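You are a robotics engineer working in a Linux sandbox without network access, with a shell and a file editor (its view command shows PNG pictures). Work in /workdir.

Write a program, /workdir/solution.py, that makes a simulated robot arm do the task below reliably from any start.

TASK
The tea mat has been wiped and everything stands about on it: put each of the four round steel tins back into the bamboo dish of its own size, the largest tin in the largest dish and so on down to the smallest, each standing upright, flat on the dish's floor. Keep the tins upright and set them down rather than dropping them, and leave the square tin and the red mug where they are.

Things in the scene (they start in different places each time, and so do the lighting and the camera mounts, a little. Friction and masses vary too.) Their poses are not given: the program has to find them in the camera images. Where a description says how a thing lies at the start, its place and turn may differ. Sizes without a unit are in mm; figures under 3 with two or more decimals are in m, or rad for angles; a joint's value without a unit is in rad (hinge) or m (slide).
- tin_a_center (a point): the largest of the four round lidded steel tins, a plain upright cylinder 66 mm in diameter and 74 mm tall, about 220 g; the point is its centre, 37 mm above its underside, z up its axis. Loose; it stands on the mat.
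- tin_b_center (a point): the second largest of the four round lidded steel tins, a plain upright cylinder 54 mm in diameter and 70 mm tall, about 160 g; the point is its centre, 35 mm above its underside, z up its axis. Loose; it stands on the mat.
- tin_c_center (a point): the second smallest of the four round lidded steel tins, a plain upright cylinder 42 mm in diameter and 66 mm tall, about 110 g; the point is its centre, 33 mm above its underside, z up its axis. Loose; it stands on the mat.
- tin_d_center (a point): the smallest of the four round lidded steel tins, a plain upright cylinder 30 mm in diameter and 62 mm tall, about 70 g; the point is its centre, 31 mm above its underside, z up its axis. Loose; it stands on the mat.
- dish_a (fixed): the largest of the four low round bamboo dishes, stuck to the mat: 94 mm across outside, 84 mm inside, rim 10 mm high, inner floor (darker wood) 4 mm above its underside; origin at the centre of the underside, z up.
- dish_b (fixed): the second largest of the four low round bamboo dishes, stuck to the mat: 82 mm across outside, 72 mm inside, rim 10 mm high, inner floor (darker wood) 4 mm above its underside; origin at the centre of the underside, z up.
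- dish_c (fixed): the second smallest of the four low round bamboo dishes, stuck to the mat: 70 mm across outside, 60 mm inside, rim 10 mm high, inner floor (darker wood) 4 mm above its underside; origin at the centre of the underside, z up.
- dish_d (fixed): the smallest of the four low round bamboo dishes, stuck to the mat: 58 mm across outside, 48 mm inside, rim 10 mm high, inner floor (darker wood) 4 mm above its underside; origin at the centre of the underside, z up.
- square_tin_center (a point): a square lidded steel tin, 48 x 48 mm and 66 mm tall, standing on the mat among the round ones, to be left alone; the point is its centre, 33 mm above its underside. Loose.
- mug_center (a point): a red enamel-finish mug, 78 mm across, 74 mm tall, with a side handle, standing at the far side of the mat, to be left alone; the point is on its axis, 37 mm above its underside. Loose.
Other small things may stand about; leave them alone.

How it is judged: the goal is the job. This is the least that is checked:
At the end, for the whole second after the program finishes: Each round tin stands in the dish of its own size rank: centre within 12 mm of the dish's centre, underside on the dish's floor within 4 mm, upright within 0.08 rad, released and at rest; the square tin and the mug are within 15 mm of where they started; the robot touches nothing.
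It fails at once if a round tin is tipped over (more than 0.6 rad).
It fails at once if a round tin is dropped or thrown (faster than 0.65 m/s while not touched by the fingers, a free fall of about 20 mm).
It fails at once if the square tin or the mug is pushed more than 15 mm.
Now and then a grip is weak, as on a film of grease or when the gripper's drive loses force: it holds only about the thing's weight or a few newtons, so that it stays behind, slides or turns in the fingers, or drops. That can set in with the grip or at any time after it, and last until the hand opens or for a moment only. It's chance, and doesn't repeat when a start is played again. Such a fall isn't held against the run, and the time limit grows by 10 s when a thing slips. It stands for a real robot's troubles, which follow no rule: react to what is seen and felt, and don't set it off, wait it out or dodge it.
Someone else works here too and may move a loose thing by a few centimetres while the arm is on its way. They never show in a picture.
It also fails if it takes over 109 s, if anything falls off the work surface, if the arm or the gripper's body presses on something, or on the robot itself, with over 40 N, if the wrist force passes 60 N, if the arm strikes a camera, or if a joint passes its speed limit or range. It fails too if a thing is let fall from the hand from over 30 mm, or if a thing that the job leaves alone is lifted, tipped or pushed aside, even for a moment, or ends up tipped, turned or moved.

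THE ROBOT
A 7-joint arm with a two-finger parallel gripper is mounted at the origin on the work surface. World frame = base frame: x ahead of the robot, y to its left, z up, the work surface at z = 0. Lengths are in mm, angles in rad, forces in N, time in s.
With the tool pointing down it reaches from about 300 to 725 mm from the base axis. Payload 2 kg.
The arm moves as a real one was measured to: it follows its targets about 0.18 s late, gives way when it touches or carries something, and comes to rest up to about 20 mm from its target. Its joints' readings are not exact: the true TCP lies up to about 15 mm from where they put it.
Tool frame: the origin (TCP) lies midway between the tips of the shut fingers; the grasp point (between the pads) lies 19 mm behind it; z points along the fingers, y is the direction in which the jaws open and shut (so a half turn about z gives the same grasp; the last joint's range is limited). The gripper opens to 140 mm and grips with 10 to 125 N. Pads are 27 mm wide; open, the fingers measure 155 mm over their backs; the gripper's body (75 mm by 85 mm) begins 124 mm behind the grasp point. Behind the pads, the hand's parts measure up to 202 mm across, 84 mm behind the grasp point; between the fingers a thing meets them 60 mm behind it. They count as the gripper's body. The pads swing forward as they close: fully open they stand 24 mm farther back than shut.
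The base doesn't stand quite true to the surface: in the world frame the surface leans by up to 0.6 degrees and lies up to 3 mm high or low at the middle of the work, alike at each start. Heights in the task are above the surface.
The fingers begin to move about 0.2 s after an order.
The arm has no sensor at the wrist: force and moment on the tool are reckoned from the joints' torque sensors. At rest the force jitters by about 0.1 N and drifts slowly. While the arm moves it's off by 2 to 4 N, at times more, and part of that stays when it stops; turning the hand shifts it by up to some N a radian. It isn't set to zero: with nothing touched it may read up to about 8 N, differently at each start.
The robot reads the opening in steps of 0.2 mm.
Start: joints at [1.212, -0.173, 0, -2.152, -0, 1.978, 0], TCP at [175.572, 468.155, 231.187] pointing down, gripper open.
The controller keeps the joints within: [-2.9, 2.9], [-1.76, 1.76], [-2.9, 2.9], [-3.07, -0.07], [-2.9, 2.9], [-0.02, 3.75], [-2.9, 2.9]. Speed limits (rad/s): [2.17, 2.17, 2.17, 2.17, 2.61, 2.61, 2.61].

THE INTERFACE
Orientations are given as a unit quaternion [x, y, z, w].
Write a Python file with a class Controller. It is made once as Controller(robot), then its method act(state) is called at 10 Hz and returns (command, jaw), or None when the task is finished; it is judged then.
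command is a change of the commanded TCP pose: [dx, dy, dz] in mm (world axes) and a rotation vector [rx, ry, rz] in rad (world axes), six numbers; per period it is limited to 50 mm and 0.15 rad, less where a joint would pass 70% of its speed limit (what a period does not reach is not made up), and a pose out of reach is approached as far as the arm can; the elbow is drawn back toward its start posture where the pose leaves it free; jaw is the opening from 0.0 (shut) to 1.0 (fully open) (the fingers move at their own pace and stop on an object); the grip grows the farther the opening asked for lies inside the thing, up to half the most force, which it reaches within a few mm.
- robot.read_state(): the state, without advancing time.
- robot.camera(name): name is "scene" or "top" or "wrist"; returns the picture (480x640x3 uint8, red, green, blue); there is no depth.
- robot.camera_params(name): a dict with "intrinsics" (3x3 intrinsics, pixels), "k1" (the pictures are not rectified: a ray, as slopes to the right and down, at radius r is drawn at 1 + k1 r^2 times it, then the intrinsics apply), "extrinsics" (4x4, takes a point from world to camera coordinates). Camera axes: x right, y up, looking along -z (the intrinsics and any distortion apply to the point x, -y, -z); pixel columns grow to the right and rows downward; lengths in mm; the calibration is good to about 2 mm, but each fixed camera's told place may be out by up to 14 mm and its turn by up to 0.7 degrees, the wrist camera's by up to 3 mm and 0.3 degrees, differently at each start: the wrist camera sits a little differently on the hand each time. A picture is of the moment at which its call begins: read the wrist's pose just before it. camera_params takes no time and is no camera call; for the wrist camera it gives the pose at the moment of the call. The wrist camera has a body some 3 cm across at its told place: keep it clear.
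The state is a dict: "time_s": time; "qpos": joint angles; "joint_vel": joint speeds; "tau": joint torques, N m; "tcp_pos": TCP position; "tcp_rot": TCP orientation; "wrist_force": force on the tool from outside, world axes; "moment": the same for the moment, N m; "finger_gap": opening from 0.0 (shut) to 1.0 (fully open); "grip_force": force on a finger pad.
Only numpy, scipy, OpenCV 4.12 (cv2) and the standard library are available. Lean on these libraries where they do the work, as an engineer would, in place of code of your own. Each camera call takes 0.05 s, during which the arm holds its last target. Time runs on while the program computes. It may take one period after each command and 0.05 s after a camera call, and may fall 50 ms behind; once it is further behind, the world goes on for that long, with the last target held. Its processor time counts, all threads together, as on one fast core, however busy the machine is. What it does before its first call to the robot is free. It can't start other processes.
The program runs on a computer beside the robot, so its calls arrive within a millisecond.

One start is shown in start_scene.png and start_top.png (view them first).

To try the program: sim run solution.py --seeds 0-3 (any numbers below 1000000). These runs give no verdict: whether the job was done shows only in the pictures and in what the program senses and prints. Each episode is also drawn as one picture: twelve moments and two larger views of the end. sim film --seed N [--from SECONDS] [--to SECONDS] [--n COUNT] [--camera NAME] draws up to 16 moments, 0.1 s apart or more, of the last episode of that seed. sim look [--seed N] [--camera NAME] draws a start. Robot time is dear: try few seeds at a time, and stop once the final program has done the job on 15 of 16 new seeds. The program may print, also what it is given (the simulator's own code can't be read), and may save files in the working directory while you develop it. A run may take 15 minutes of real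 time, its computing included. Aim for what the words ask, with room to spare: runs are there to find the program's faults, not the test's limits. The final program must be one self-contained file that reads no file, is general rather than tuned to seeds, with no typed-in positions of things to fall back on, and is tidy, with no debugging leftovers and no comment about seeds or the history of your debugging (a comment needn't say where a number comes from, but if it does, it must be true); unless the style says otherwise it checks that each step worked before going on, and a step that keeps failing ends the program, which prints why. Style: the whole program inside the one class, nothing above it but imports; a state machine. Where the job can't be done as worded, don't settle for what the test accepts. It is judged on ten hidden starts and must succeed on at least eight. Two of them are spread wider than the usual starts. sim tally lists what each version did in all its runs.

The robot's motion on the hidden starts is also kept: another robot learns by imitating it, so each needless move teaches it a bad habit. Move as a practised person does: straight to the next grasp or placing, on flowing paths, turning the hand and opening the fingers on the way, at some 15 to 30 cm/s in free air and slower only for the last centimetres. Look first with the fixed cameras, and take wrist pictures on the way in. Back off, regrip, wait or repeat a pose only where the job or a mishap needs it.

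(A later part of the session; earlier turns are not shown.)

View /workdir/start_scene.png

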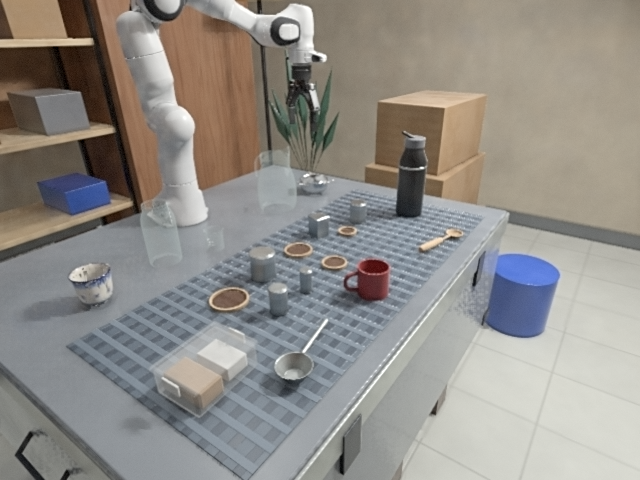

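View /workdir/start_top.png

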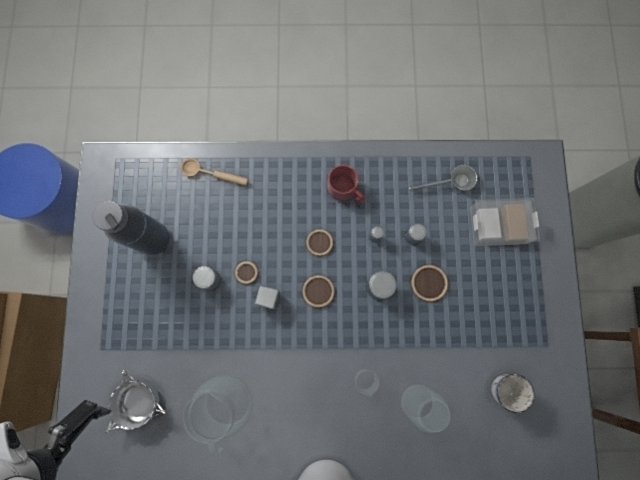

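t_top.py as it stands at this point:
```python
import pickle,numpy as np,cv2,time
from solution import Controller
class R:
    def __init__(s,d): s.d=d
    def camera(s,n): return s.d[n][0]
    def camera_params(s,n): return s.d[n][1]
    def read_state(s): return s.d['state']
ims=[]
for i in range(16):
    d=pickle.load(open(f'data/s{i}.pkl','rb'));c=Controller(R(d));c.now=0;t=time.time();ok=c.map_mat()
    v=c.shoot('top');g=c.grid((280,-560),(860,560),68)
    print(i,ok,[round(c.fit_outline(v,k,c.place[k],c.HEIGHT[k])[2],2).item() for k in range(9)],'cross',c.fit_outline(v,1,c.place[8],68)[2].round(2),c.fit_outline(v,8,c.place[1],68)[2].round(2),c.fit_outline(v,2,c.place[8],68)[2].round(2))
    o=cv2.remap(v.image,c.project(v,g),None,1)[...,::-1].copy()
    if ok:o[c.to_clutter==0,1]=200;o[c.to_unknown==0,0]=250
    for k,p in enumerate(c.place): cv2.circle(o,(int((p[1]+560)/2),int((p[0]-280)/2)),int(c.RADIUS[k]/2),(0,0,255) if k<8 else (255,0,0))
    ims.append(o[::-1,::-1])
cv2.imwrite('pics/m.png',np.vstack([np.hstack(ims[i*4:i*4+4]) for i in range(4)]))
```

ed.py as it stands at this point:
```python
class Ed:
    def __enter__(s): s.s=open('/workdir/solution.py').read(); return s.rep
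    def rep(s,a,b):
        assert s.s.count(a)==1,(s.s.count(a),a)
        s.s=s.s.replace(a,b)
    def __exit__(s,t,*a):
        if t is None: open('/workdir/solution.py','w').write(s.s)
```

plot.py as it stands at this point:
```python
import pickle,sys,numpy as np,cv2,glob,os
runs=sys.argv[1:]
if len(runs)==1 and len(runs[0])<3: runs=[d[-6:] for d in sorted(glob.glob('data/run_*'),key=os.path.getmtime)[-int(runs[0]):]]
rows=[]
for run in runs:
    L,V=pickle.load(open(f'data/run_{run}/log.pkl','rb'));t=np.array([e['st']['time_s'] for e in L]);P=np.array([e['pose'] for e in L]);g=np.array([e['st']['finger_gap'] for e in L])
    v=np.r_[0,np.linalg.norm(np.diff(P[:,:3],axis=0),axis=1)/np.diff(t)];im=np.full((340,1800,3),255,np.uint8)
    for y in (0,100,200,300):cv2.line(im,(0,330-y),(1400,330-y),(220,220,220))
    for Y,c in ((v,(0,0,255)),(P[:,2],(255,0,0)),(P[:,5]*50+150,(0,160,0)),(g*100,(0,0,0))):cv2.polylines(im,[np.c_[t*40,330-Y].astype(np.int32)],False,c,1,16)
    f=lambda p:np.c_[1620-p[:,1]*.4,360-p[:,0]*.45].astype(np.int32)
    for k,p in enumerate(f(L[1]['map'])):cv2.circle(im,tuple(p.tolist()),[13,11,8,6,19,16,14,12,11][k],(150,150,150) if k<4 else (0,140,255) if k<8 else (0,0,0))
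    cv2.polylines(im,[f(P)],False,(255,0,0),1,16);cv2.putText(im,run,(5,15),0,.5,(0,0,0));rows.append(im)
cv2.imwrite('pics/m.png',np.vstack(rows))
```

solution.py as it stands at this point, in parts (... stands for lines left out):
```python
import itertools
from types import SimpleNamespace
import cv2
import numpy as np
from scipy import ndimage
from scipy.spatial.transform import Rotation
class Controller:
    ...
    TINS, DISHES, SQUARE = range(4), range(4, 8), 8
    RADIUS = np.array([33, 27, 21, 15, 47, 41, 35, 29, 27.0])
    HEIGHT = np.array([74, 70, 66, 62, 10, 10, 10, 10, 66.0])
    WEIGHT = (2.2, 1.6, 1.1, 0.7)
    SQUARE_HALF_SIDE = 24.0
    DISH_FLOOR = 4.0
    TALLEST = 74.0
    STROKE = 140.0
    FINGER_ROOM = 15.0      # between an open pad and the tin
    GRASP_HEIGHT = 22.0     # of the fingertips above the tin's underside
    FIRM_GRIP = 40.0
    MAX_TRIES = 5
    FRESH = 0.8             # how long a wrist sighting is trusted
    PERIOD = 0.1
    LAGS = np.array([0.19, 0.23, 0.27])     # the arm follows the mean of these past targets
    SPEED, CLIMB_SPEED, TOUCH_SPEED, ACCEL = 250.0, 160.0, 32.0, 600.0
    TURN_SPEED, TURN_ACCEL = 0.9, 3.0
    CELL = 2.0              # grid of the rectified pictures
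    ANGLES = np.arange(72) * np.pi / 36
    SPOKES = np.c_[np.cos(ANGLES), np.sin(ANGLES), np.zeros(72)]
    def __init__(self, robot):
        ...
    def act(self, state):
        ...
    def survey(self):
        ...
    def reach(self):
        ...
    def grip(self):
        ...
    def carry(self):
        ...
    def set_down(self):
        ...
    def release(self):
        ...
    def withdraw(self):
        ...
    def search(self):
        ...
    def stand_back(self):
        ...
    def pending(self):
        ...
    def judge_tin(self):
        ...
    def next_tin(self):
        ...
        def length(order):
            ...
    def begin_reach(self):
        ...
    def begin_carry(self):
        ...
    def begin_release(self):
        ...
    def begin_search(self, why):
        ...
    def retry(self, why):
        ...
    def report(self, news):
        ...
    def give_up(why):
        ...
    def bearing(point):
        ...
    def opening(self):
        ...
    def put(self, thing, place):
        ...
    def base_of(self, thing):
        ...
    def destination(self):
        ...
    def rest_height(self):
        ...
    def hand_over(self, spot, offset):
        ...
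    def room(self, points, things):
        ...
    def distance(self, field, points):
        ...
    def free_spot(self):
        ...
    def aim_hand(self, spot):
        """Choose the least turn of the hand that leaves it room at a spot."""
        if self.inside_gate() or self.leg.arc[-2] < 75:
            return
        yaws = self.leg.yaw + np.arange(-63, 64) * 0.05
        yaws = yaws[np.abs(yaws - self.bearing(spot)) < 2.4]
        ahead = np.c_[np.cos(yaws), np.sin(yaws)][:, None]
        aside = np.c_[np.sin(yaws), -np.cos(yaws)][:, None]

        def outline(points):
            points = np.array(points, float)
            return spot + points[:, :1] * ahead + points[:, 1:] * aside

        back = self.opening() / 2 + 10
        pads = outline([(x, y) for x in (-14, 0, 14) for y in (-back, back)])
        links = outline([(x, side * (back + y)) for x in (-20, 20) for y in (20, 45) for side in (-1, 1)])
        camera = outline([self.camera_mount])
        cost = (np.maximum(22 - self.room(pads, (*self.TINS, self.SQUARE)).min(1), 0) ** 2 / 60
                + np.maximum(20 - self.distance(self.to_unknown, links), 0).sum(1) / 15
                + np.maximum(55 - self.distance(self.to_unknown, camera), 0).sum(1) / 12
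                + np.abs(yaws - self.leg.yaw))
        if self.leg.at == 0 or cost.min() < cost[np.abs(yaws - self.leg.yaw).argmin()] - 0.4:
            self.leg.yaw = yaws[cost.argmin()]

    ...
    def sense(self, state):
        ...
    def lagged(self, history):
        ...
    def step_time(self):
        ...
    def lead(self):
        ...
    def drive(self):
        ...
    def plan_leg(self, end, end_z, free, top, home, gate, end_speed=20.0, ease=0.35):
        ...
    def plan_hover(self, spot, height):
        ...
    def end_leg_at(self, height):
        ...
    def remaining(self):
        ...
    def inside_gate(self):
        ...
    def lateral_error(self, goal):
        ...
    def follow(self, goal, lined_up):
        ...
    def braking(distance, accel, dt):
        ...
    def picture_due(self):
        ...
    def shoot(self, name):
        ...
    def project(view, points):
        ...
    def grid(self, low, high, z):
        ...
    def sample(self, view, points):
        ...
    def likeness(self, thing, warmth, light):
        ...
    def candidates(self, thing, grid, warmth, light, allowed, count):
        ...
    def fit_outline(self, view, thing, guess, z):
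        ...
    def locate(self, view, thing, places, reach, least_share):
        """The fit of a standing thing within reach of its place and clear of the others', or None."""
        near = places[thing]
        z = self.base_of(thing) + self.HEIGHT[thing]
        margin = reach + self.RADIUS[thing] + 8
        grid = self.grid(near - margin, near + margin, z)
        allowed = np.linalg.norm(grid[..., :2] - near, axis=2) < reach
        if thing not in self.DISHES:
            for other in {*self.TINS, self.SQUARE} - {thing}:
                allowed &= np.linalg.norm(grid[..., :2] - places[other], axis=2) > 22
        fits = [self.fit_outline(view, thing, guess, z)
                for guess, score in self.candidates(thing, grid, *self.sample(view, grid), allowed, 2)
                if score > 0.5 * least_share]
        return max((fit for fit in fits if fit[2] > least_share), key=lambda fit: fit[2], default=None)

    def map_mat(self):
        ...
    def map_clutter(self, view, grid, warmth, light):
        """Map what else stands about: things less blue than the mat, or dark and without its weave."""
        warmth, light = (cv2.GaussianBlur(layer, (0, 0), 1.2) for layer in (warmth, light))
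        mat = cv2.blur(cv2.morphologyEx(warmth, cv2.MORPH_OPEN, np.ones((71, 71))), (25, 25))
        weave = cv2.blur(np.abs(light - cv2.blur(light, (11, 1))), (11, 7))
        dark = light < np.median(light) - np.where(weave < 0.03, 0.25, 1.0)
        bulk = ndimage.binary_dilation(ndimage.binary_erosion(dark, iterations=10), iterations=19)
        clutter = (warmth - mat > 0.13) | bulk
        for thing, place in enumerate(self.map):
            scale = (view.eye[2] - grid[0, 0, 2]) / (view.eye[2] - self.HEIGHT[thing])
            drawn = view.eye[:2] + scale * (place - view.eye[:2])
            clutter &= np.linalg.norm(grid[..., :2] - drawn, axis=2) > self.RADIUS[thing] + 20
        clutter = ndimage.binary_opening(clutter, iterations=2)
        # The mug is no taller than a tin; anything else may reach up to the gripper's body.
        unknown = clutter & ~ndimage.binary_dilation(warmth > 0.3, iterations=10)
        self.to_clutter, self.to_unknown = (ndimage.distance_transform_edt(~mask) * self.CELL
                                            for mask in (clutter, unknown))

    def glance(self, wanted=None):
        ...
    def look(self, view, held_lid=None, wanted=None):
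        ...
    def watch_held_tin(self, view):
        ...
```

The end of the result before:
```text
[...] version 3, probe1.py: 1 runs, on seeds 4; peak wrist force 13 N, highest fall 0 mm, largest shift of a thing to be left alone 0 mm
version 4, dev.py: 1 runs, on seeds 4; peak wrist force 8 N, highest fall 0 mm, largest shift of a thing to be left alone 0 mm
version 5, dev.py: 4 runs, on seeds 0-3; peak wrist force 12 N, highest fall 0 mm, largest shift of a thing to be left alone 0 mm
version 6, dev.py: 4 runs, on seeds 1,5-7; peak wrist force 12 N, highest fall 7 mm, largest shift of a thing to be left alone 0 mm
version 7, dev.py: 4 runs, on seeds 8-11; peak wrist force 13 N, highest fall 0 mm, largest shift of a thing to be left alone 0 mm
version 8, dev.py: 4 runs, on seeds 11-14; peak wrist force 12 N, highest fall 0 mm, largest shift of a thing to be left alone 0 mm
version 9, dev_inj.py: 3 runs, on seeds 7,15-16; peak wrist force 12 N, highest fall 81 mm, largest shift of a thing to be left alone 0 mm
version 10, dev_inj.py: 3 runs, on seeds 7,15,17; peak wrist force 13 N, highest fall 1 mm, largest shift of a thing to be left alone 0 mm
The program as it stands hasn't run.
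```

```bash
cd /workdir && python3 t_top.py
```

View /workdir/pics/m.png

View /workdir/start_scene.png

```text
0 True [0.97, 0.96, 1.0, 0.96, 1.0, 1.0, 1.0, 1.0, 0.89] cross 0.0 0.54 0.0
1 True [0.93, 0.96, 0.97, 1.0, 1.0, 1.0, 1.0, 1.0, 0.82] cross 0.51 0.44 0.0
2 True [0.96, 0.9, 0.9, 0.89, 1.0, 1.0, 1.0, 1.0, 0.81] cross 0.53 0.0 0.0
3 True [0.85, 1.0, 1.0, 0.88, 1.0, 1.0, 1.0, 1.0, 0.76] cross 0.54 0.5 0.0
4 True [0.94, 0.94, 0.93, 0.74, 1.0, 1.0, 1.0, 1.0, 0.68] cross 0.57 0.54 0.0
5 True [0.93, 0.85, 0.9, 0.94, 1.0, 1.0, 1.0, 1.0, 0.9] cross 0.0 0.51 0.0
6 True [0.97, 1.0, 1.0, 1.0, 1.0, 1.0, 1.0, 1.0, 0.81] cross 0.47 0.53 0.0
7 True [0.92, 0.99, 0.97, 0.96, 1.0, 1.0, 1.0, 1.0, 0.85] cross 0.56 0.0 0.0
8 True [0.93, 1.0, 0.82, 1.0, 1.0, 1.0, 0.96, 1.0, 0.9] cross 0.54 0.0 0.0
9 True [0.99, 0.88, 0.96, 1.0, 1.0, 1.0, 1.0, 0.99, 0.86] cross 0.49 0.61 0.0
10 True [0.93, 0.92, 0.9, 0.85, 1.0, 1.0, 1.0, 1.0, 0.92] cross 0.44 0.53 0.0
11 True [0.99, 0.86, 0.97, 1.0, 1.0, 1.0, 1.0, 1.0, 0.75] cross 0.49 0.53 0.0
12 True [1.0, 1.0, 1.0, 1.0, 1.0, 1.0, 1.0, 1.0, 0.94] cross 0.57 0.56 0.0
13 True [0.99, 0.97, 0.92, 1.0, 1.0, 1.0, 1.0, 1.0, 0.86] cross 0.5 0.53 0.0
14 True [0.99, 0.94, 0.92, 1.0, 1.0, 1.0, 0.96, 1.0, 0.85] cross 0.46 0.47 0.0
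15 True [0.99, 1.0, 0.92, 1.0, 1.0, 0.99, 1.0, 1.0, 0.92] cross 0.53 0.54 0.0
```

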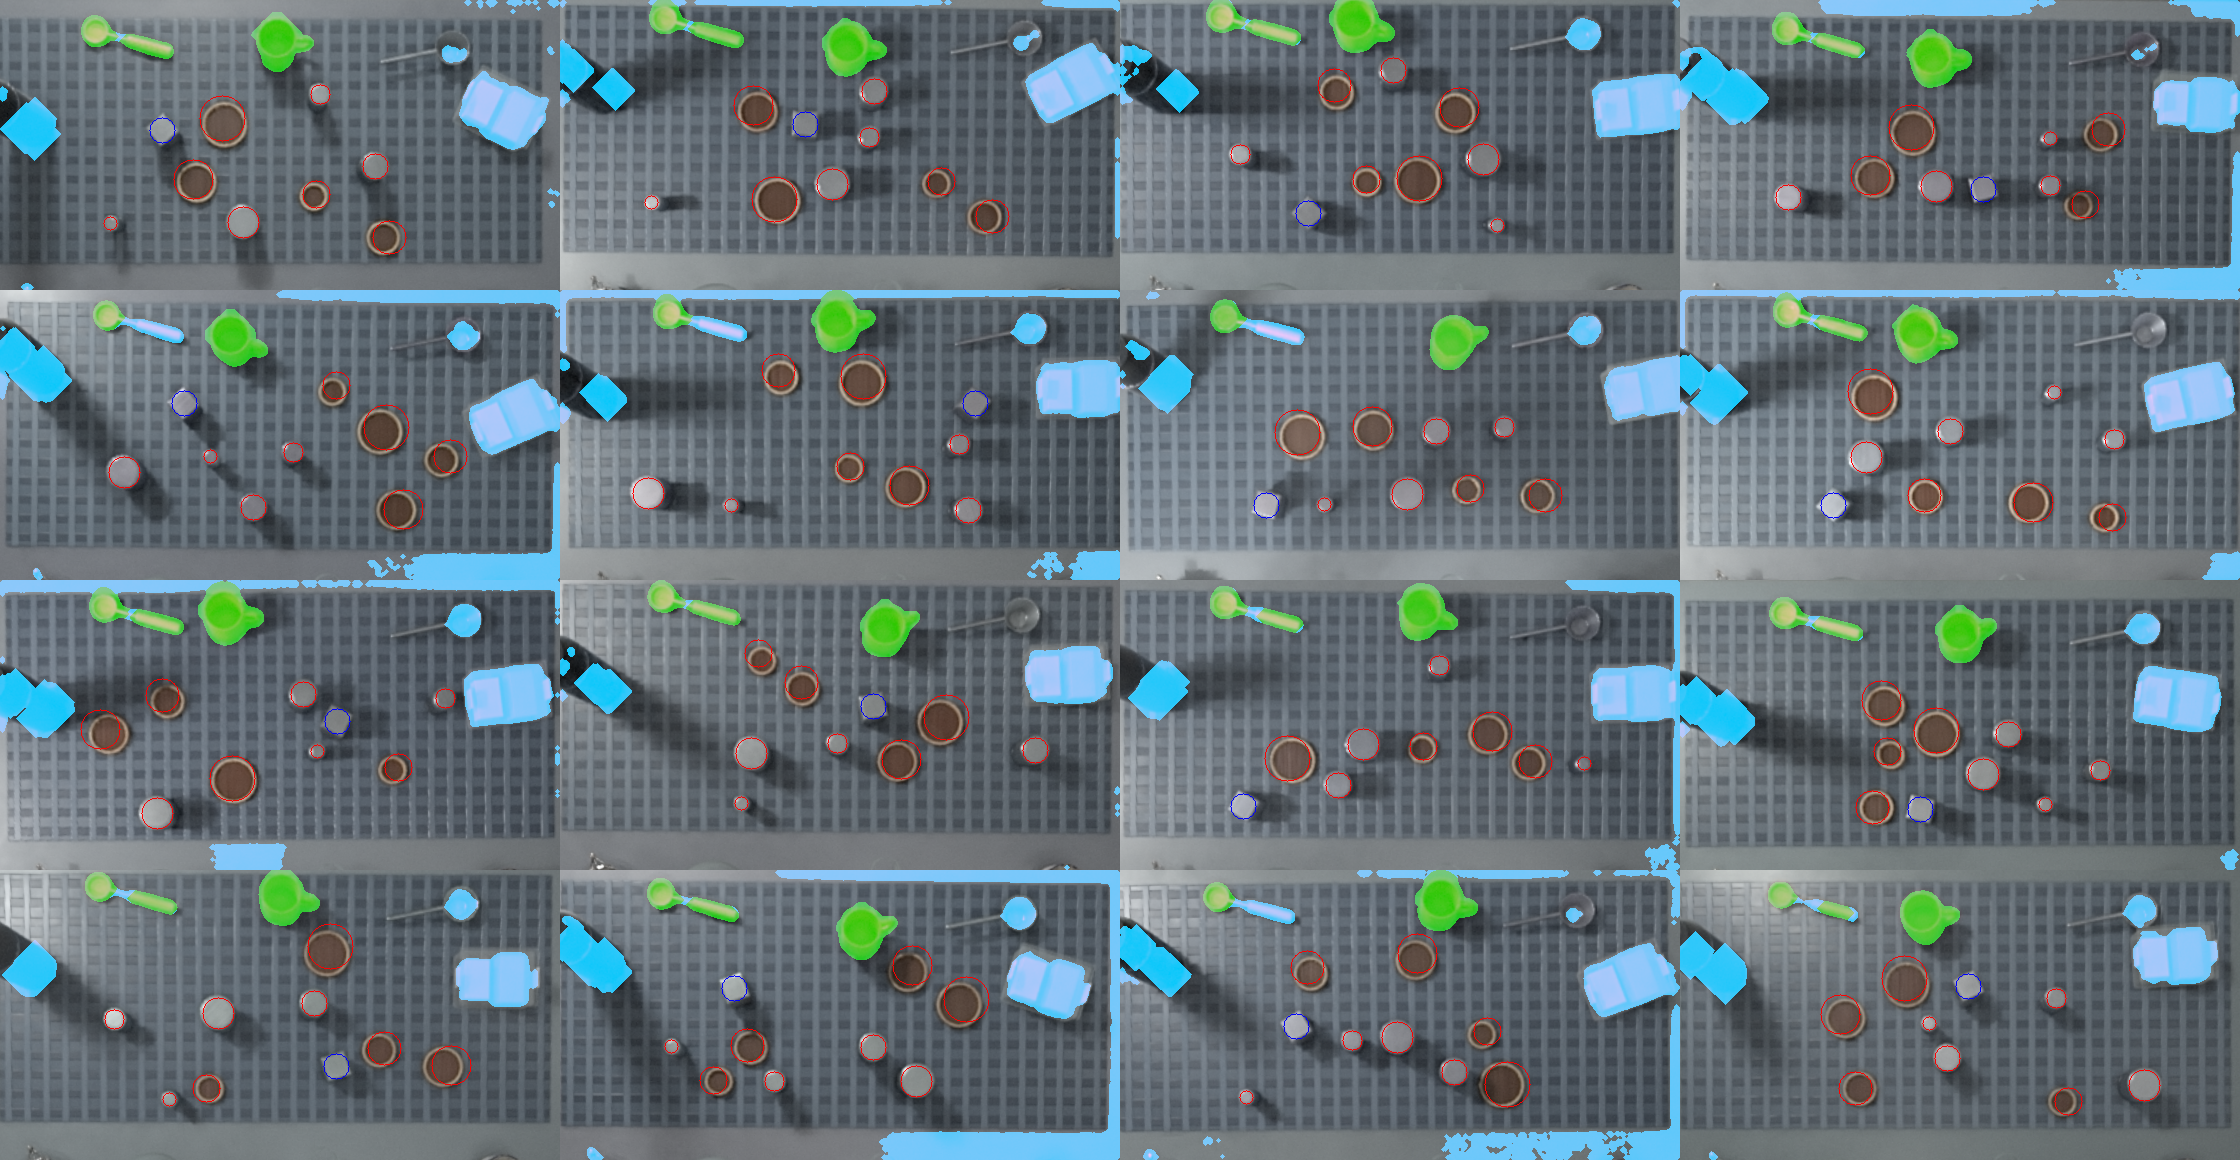

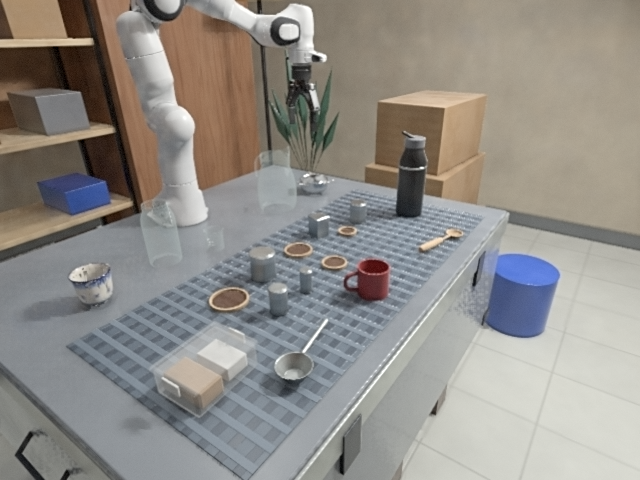

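```bash
cd /workdir && cp solution.py bak_before_final.py && python3 - <<'E'
from ed import Ed
with Ed() as rep:
    rep('''        # The mug is no taller than a tin; anything else may reach up to the gripper's body.
        unknown = clutter & ~ndimage.binary_dilation(warmth > 0.3, iterations=10)
        self.to_clutter, self.to_unknown = (ndimage.distance_transform_edt(~mask) * self.CELL
                                            for mask in (clutter, unknown))
''','''        # Dark bulk is taken for a bottle, tall enough to meet the gripper's body and the camera.
        self.to_clutter, self.to_tall = (ndimage.distance_transform_edt(~mask) * self.CELL
                                         for mask in (clutter, clutter & bulk))
''')
    rep('''                + np.maximum(20 - self.distance(self.to_unknown, links), 0).sum(1) / 15
                + np.maximum(55 - self.distance(self.to_unknown, camera), 0).sum(1) / 12
                + np.abs(yaws - self.leg.yaw))
''','''                + np.maximum(20 - self.distance(self.to_tall, links), 0).sum(1) / 15
                + np.maximum(55 - self.distance(self.to_tall, camera), 0).sum(1) / 12
                + np.abs(yaws - self.leg.yaw) + 0.3 * np.abs(yaws - self.bearing(spot)))
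''')
    rep('''        fits = [self.fit_outline(view, thing, guess, z)
                for guess, score in self.candidates(thing, grid, *self.sample(view, grid), allowed, 2)
                if score > 0.5 * least_share]
''','''        matches = self.candidates(thing, grid, *self.sample(view, grid), allowed, 2)
        guesses = [near] + [guess for guess, score in matches if score > 0.5 * least_share]
        fits = [self.fit_outline(view, thing, guess, z) for guess in guesses]
''')
E
sed -i 's/to_unknown/to_tall/' t_top.py; python3 t_top.py | head -3; ls -t data | head -30
```

View /workdir/pics/m.png

```text
0 True [0.97, 0.96, 1.0, 0.96, 1.0, 1.0, 1.0, 1.0, 0.89] cross 0.0 0.54 0.0
1 True [0.93, 0.96, 0.97, 1.0, 1.0, 1.0, 1.0, 1.0, 0.82] cross 0.51 0.44 0.0
2 True [0.96, 0.9, 0.9, 0.89, 1.0, 1.0, 1.0, 1.0, 0.81] cross 0.53 0.0 0.0
run_55aad0
run_bb0cad
run_d8aec2
run_5fef31
run_cb1865
run_f3dfde
run_094459
run_feebb0
run_f97249
run_06034d
run_6151b5
run_e99172
run_a5b38e
run_eaa206
run_ccaf73
run_c1acd0
run_8d9a00
run_429708
run_bb5f28
run_62b7af
run_d17306
run_89240c
run_b89479
probe1.pkl
p1
s15.pkl
s14.pkl
s13.pkl
s12.pkl
s11.pkl
```

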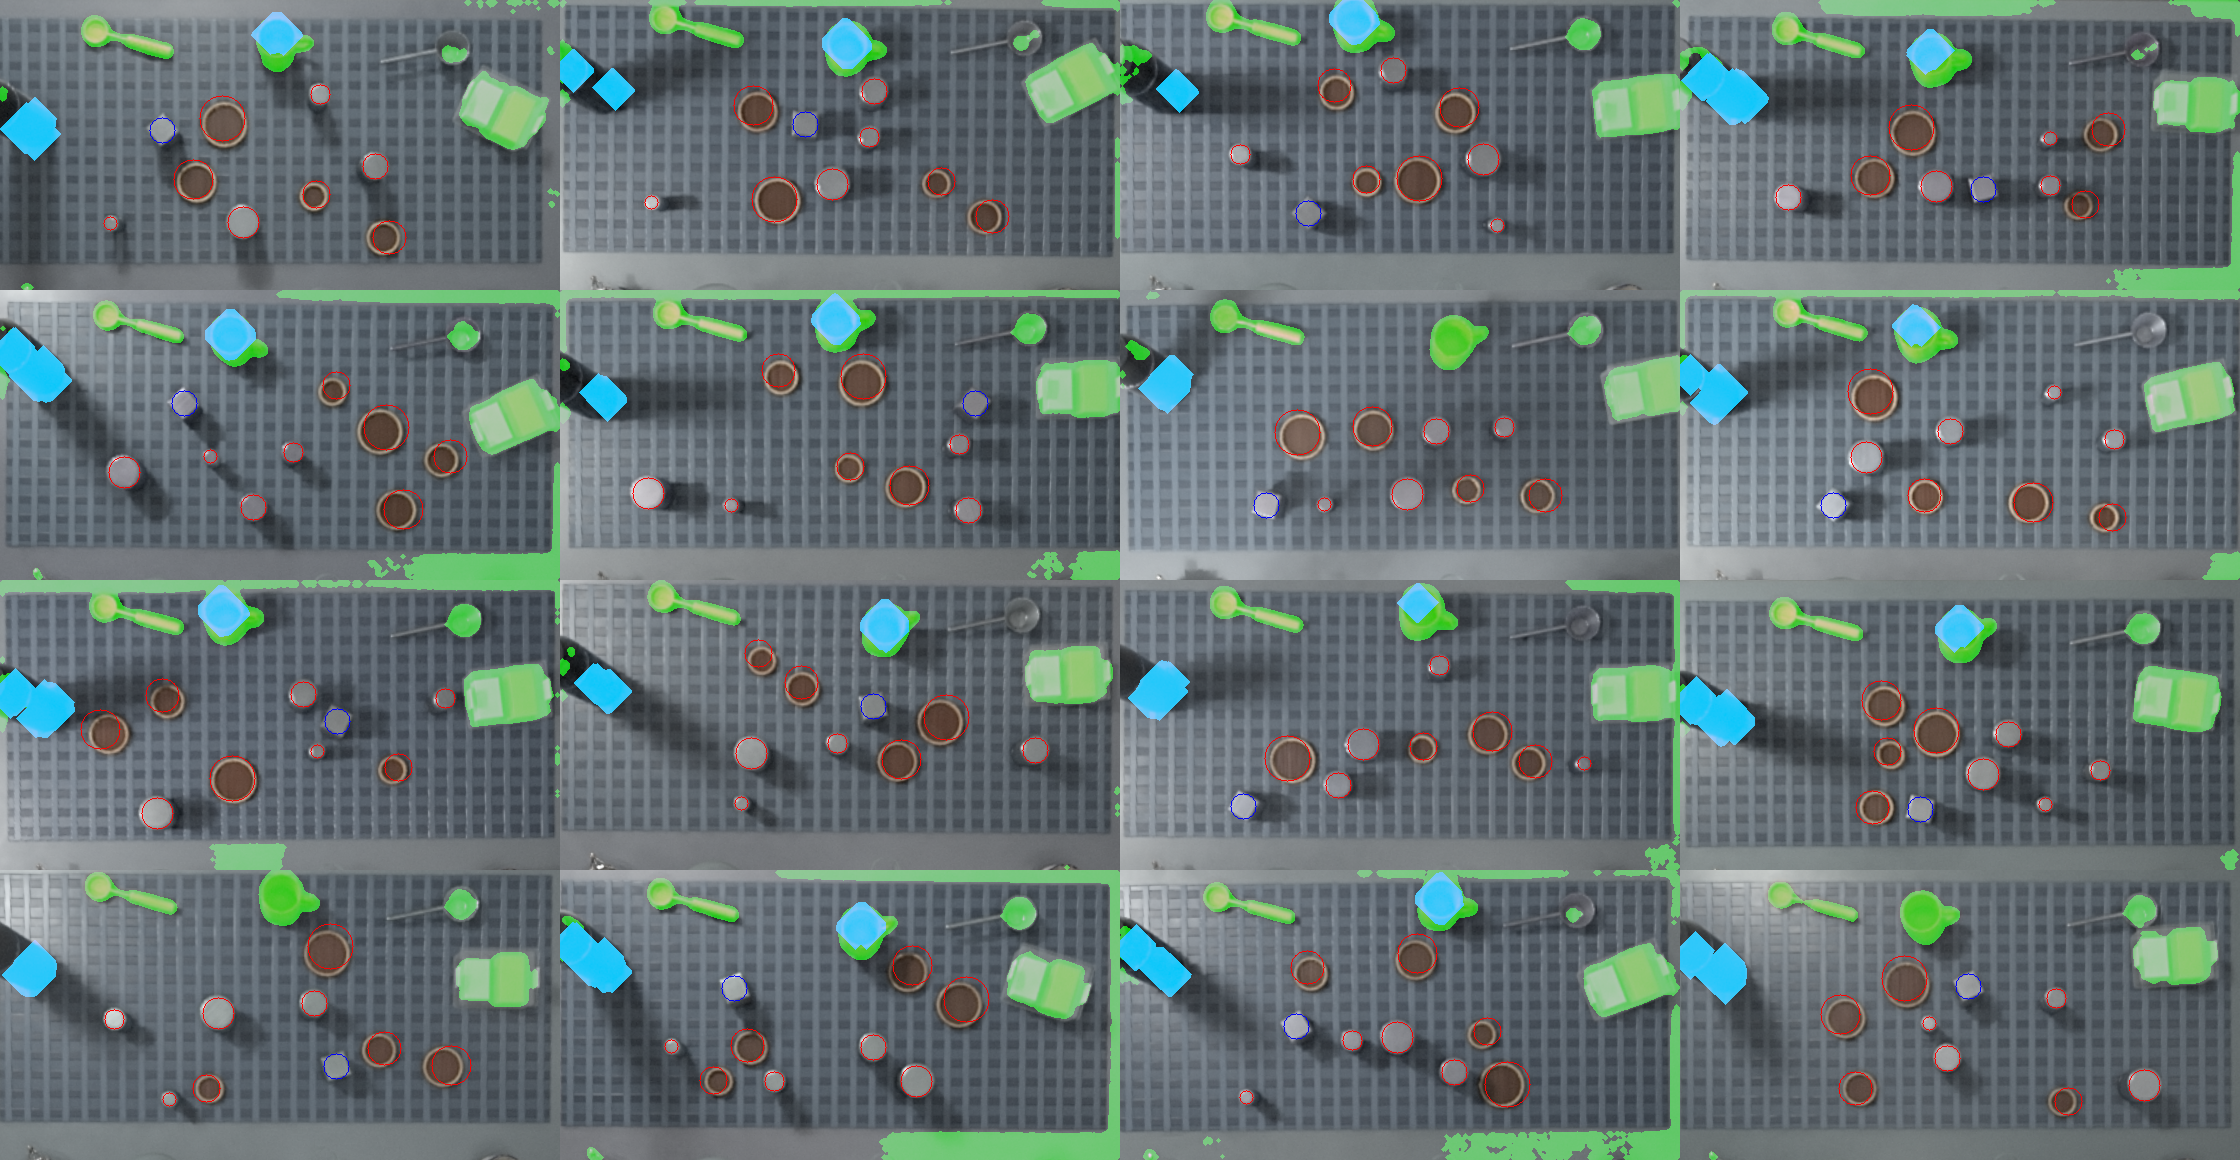

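```bash
cd /workdir && python3 - <<'E'
from ed import Ed
with Ed() as rep:
    rep('''        # Dark bulk is taken for a bottle, tall enough to meet the gripper's body and the camera.
        self.to_clutter, self.to_tall = (ndimage.distance_transform_edt(~mask) * self.CELL
                                         for mask in (clutter, clutter & bulk))
''','''        # Dark bulk other than the red mug is taken for a bottle, tall enough to meet the camera.
        tall = clutter & bulk & ~ndimage.binary_dilation(warmth > 0.3, iterations=10)
        self.to_clutter, self.to_tall = (ndimage.distance_transform_edt(~mask) * self.CELL
                                         for mask in (clutter, tall))
''')
E
cat > t_phantom.py <<'E'
import pickle,numpy as np,glob,os
from types import SimpleNamespace as N
from solution import Controller
c=Controller(None);rng=np.random.default_rng(1)
S={k:[] for k in range(9)};P={k:[] for k in range(4)}
for d in sorted(glob.glob('data/run_*'),key=os.path.getmtime)[-10:]:
    L,V=pickle.load(open(d+'/log.pkl','rb'))
    for v in V[::2]:
        if v['name']!='wrist':continue
        w=N(**dict(v,image=np.load(v['image'])))
        for _ in range(3):
            p=v['pose'][:2]+rng.uniform(-100,100,2)
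            for k in range(9):
                if np.linalg.norm(v['place']-p,axis=1).min()>20:
                    S[k].append(c.fit_outline(w,k,p,v['level']+c.HEIGHT[k])[2])
        k=v['tin']
        if v['state']=='reach':
            for r in (10,15,20,30):
                a=rng.uniform(0,6.3);p=v['place'][k]+r*np.array([np.cos(a),np.sin(a)])
                P[k].append(c.fit_outline(w,k,p,v['level']+c.HEIGHT[k])[2])
for k in S: a=np.array(S[k]);print(k,len(a),np.percentile(a,[50,90,99,100]).round(2),(a>(.35 if 4<=k<8 else .45)).mean().round(4))
for k in P: a=np.array(P[k]);print('off',k,len(a),np.percentile(a,[50,90,99,100]).round(2),(a>.45).mean().round(4))
E
python3 t_phantom.py
```

```text
0 1143 [0.14 0.21 0.28 0.58] 0.0017
1 1143 [0.14 0.22 0.31 0.44] 0.0
2 1143 [0.15 0.26 0.33 0.39] 0.0
3 1143 [0.14 0.26 0.35 0.46] 0.0009
4 1143 [0.   0.   0.   0.14] 0.0
5 1143 [0.   0.   0.   0.18] 0.0
6 1143 [0.   0.   0.   0.18] 0.0
7 1143 [0.   0.   0.11 0.19] 0.0
8 1143 [0.14 0.26 0.44 0.53] 0.0096
off 0 176 [0.15 0.38 0.53 0.83] 0.0341
off 1 132 [0.15 0.39 0.47 0.57] 0.0303
off 2 148 [0.14 0.3  0.54 0.64] 0.0338
off 3 168 [0.12 0.29 0.64 0.76] 0.0298
```

```bash
cd /workdir && python3 - <<'E'
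from ed import Ed
with Ed() as rep:
    rep('''        guesses = [near] + [guess for guess, score in matches if score > 0.5 * least_share]
''','''        guesses = [guess for guess, score in matches if score > 0.5 * least_share]
        if allowed[len(grid) // 2, len(grid) // 2]:
            guesses.append(near)
''')
E
python3 t_top.py | cut -c1-8 | tr '\n' ' '; python3 -m pyflakes solution.py; awk 'length>115' solution.py; sim run solution.py --seeds 100-103
```

```text
0 True [ 1 True [ 2 True [ 3 True [ 4 True [ 5 True [ 6 True [ 7 True [ 8 True [ 9 True [ 10 True  11 True  12 True  13 True  14 True  15 True  seed 100: ran (29.67 s, 0.22 s of it while the program computed)
  peaks (forces smoothed over 0.04 s; joint_speed as a share of its limit): {'wrist_N': 10.7, 'joint_speed': 0.51}
  printed:
      7.6 s: tin a stands 4.9 mm from its dish's centre
     14.6 s: tin b stands 2.2 mm from its dish's centre
     21.1 s: tin d stands 5.4 mm from its dish's centre
     27.1 s: tin c stands 3.5 mm from its dish's centre
    all four tins stand in their dishes
seed 101: ran (31.73 s, 0.23 s of it while the program computed)
  peaks (forces smoothed over 0.04 s; joint_speed as a share of its limit): {'wrist_N': 8.45, 'joint_speed': 0.43}
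  printed:
      7.8 s: tin b stands 2.6 mm from its dish's centre
     14.3 s: tin c stands 1.8 mm from its dish's centre
     21.7 s: tin d stands 2.5 mm from its dish's centre
     29.2 s: tin a stands 5.6 mm from its dish's centre
    all four tins stand in their dishes
seed 102: ran (28.92 s, 0.23 s of it while the program computed)
  peaks (forces smoothed over 0.04 s; joint_speed as a share of its limit): {'wrist_N': 9.1, 'joint_speed': 0.5}; upsets: ['tin_a was moved 26 mm at 2.6 s']
  printed:
      8.3 s: tin b stands 3.0 mm from its dish's centre
     13.8 s: tin c stands 2.4 mm from its dish's centre
     20.4 s: tin d stands 0.8 mm from its dish's centre
     26.3 s: tin a stands 0.7 mm from its dish's centre
    all four tins stand in their dishes
seed 103: ran (30.78 s, 0.23 s of it while the program computed)
  peaks (forces smoothed over 0.04 s; joint_speed as a share of its limit): {'wrist_N': 11.93, 'joint_speed': 0.46}; upsets: ['tin_a was moved 18 mm at 3.0 s']
  printed:
      8.0 s: tin d stands 1.4 mm from its dish's centre
     14.5 s: tin b stands 0.9 mm from its dish's centre
     20.7 s: tin c stands 1.4 mm from its dish's centre
     28.3 s: tin a stands 2.3 mm from its dish's centre
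    all four tins stand in their dishes
seed 100 drawn, picture: /workdir/pics/film_45_100.png
seed 101 drawn, picture: /workdir/pics/film_45_101.png
seed 102 drawn, picture: /workdir/pics/film_45_102.png
seed 103 drawn, picture: /workdir/pics/film_45_103.png
4 run
```

View /workdir/pics/film_45_100.png

View /workdir/pics/film_45_101.png

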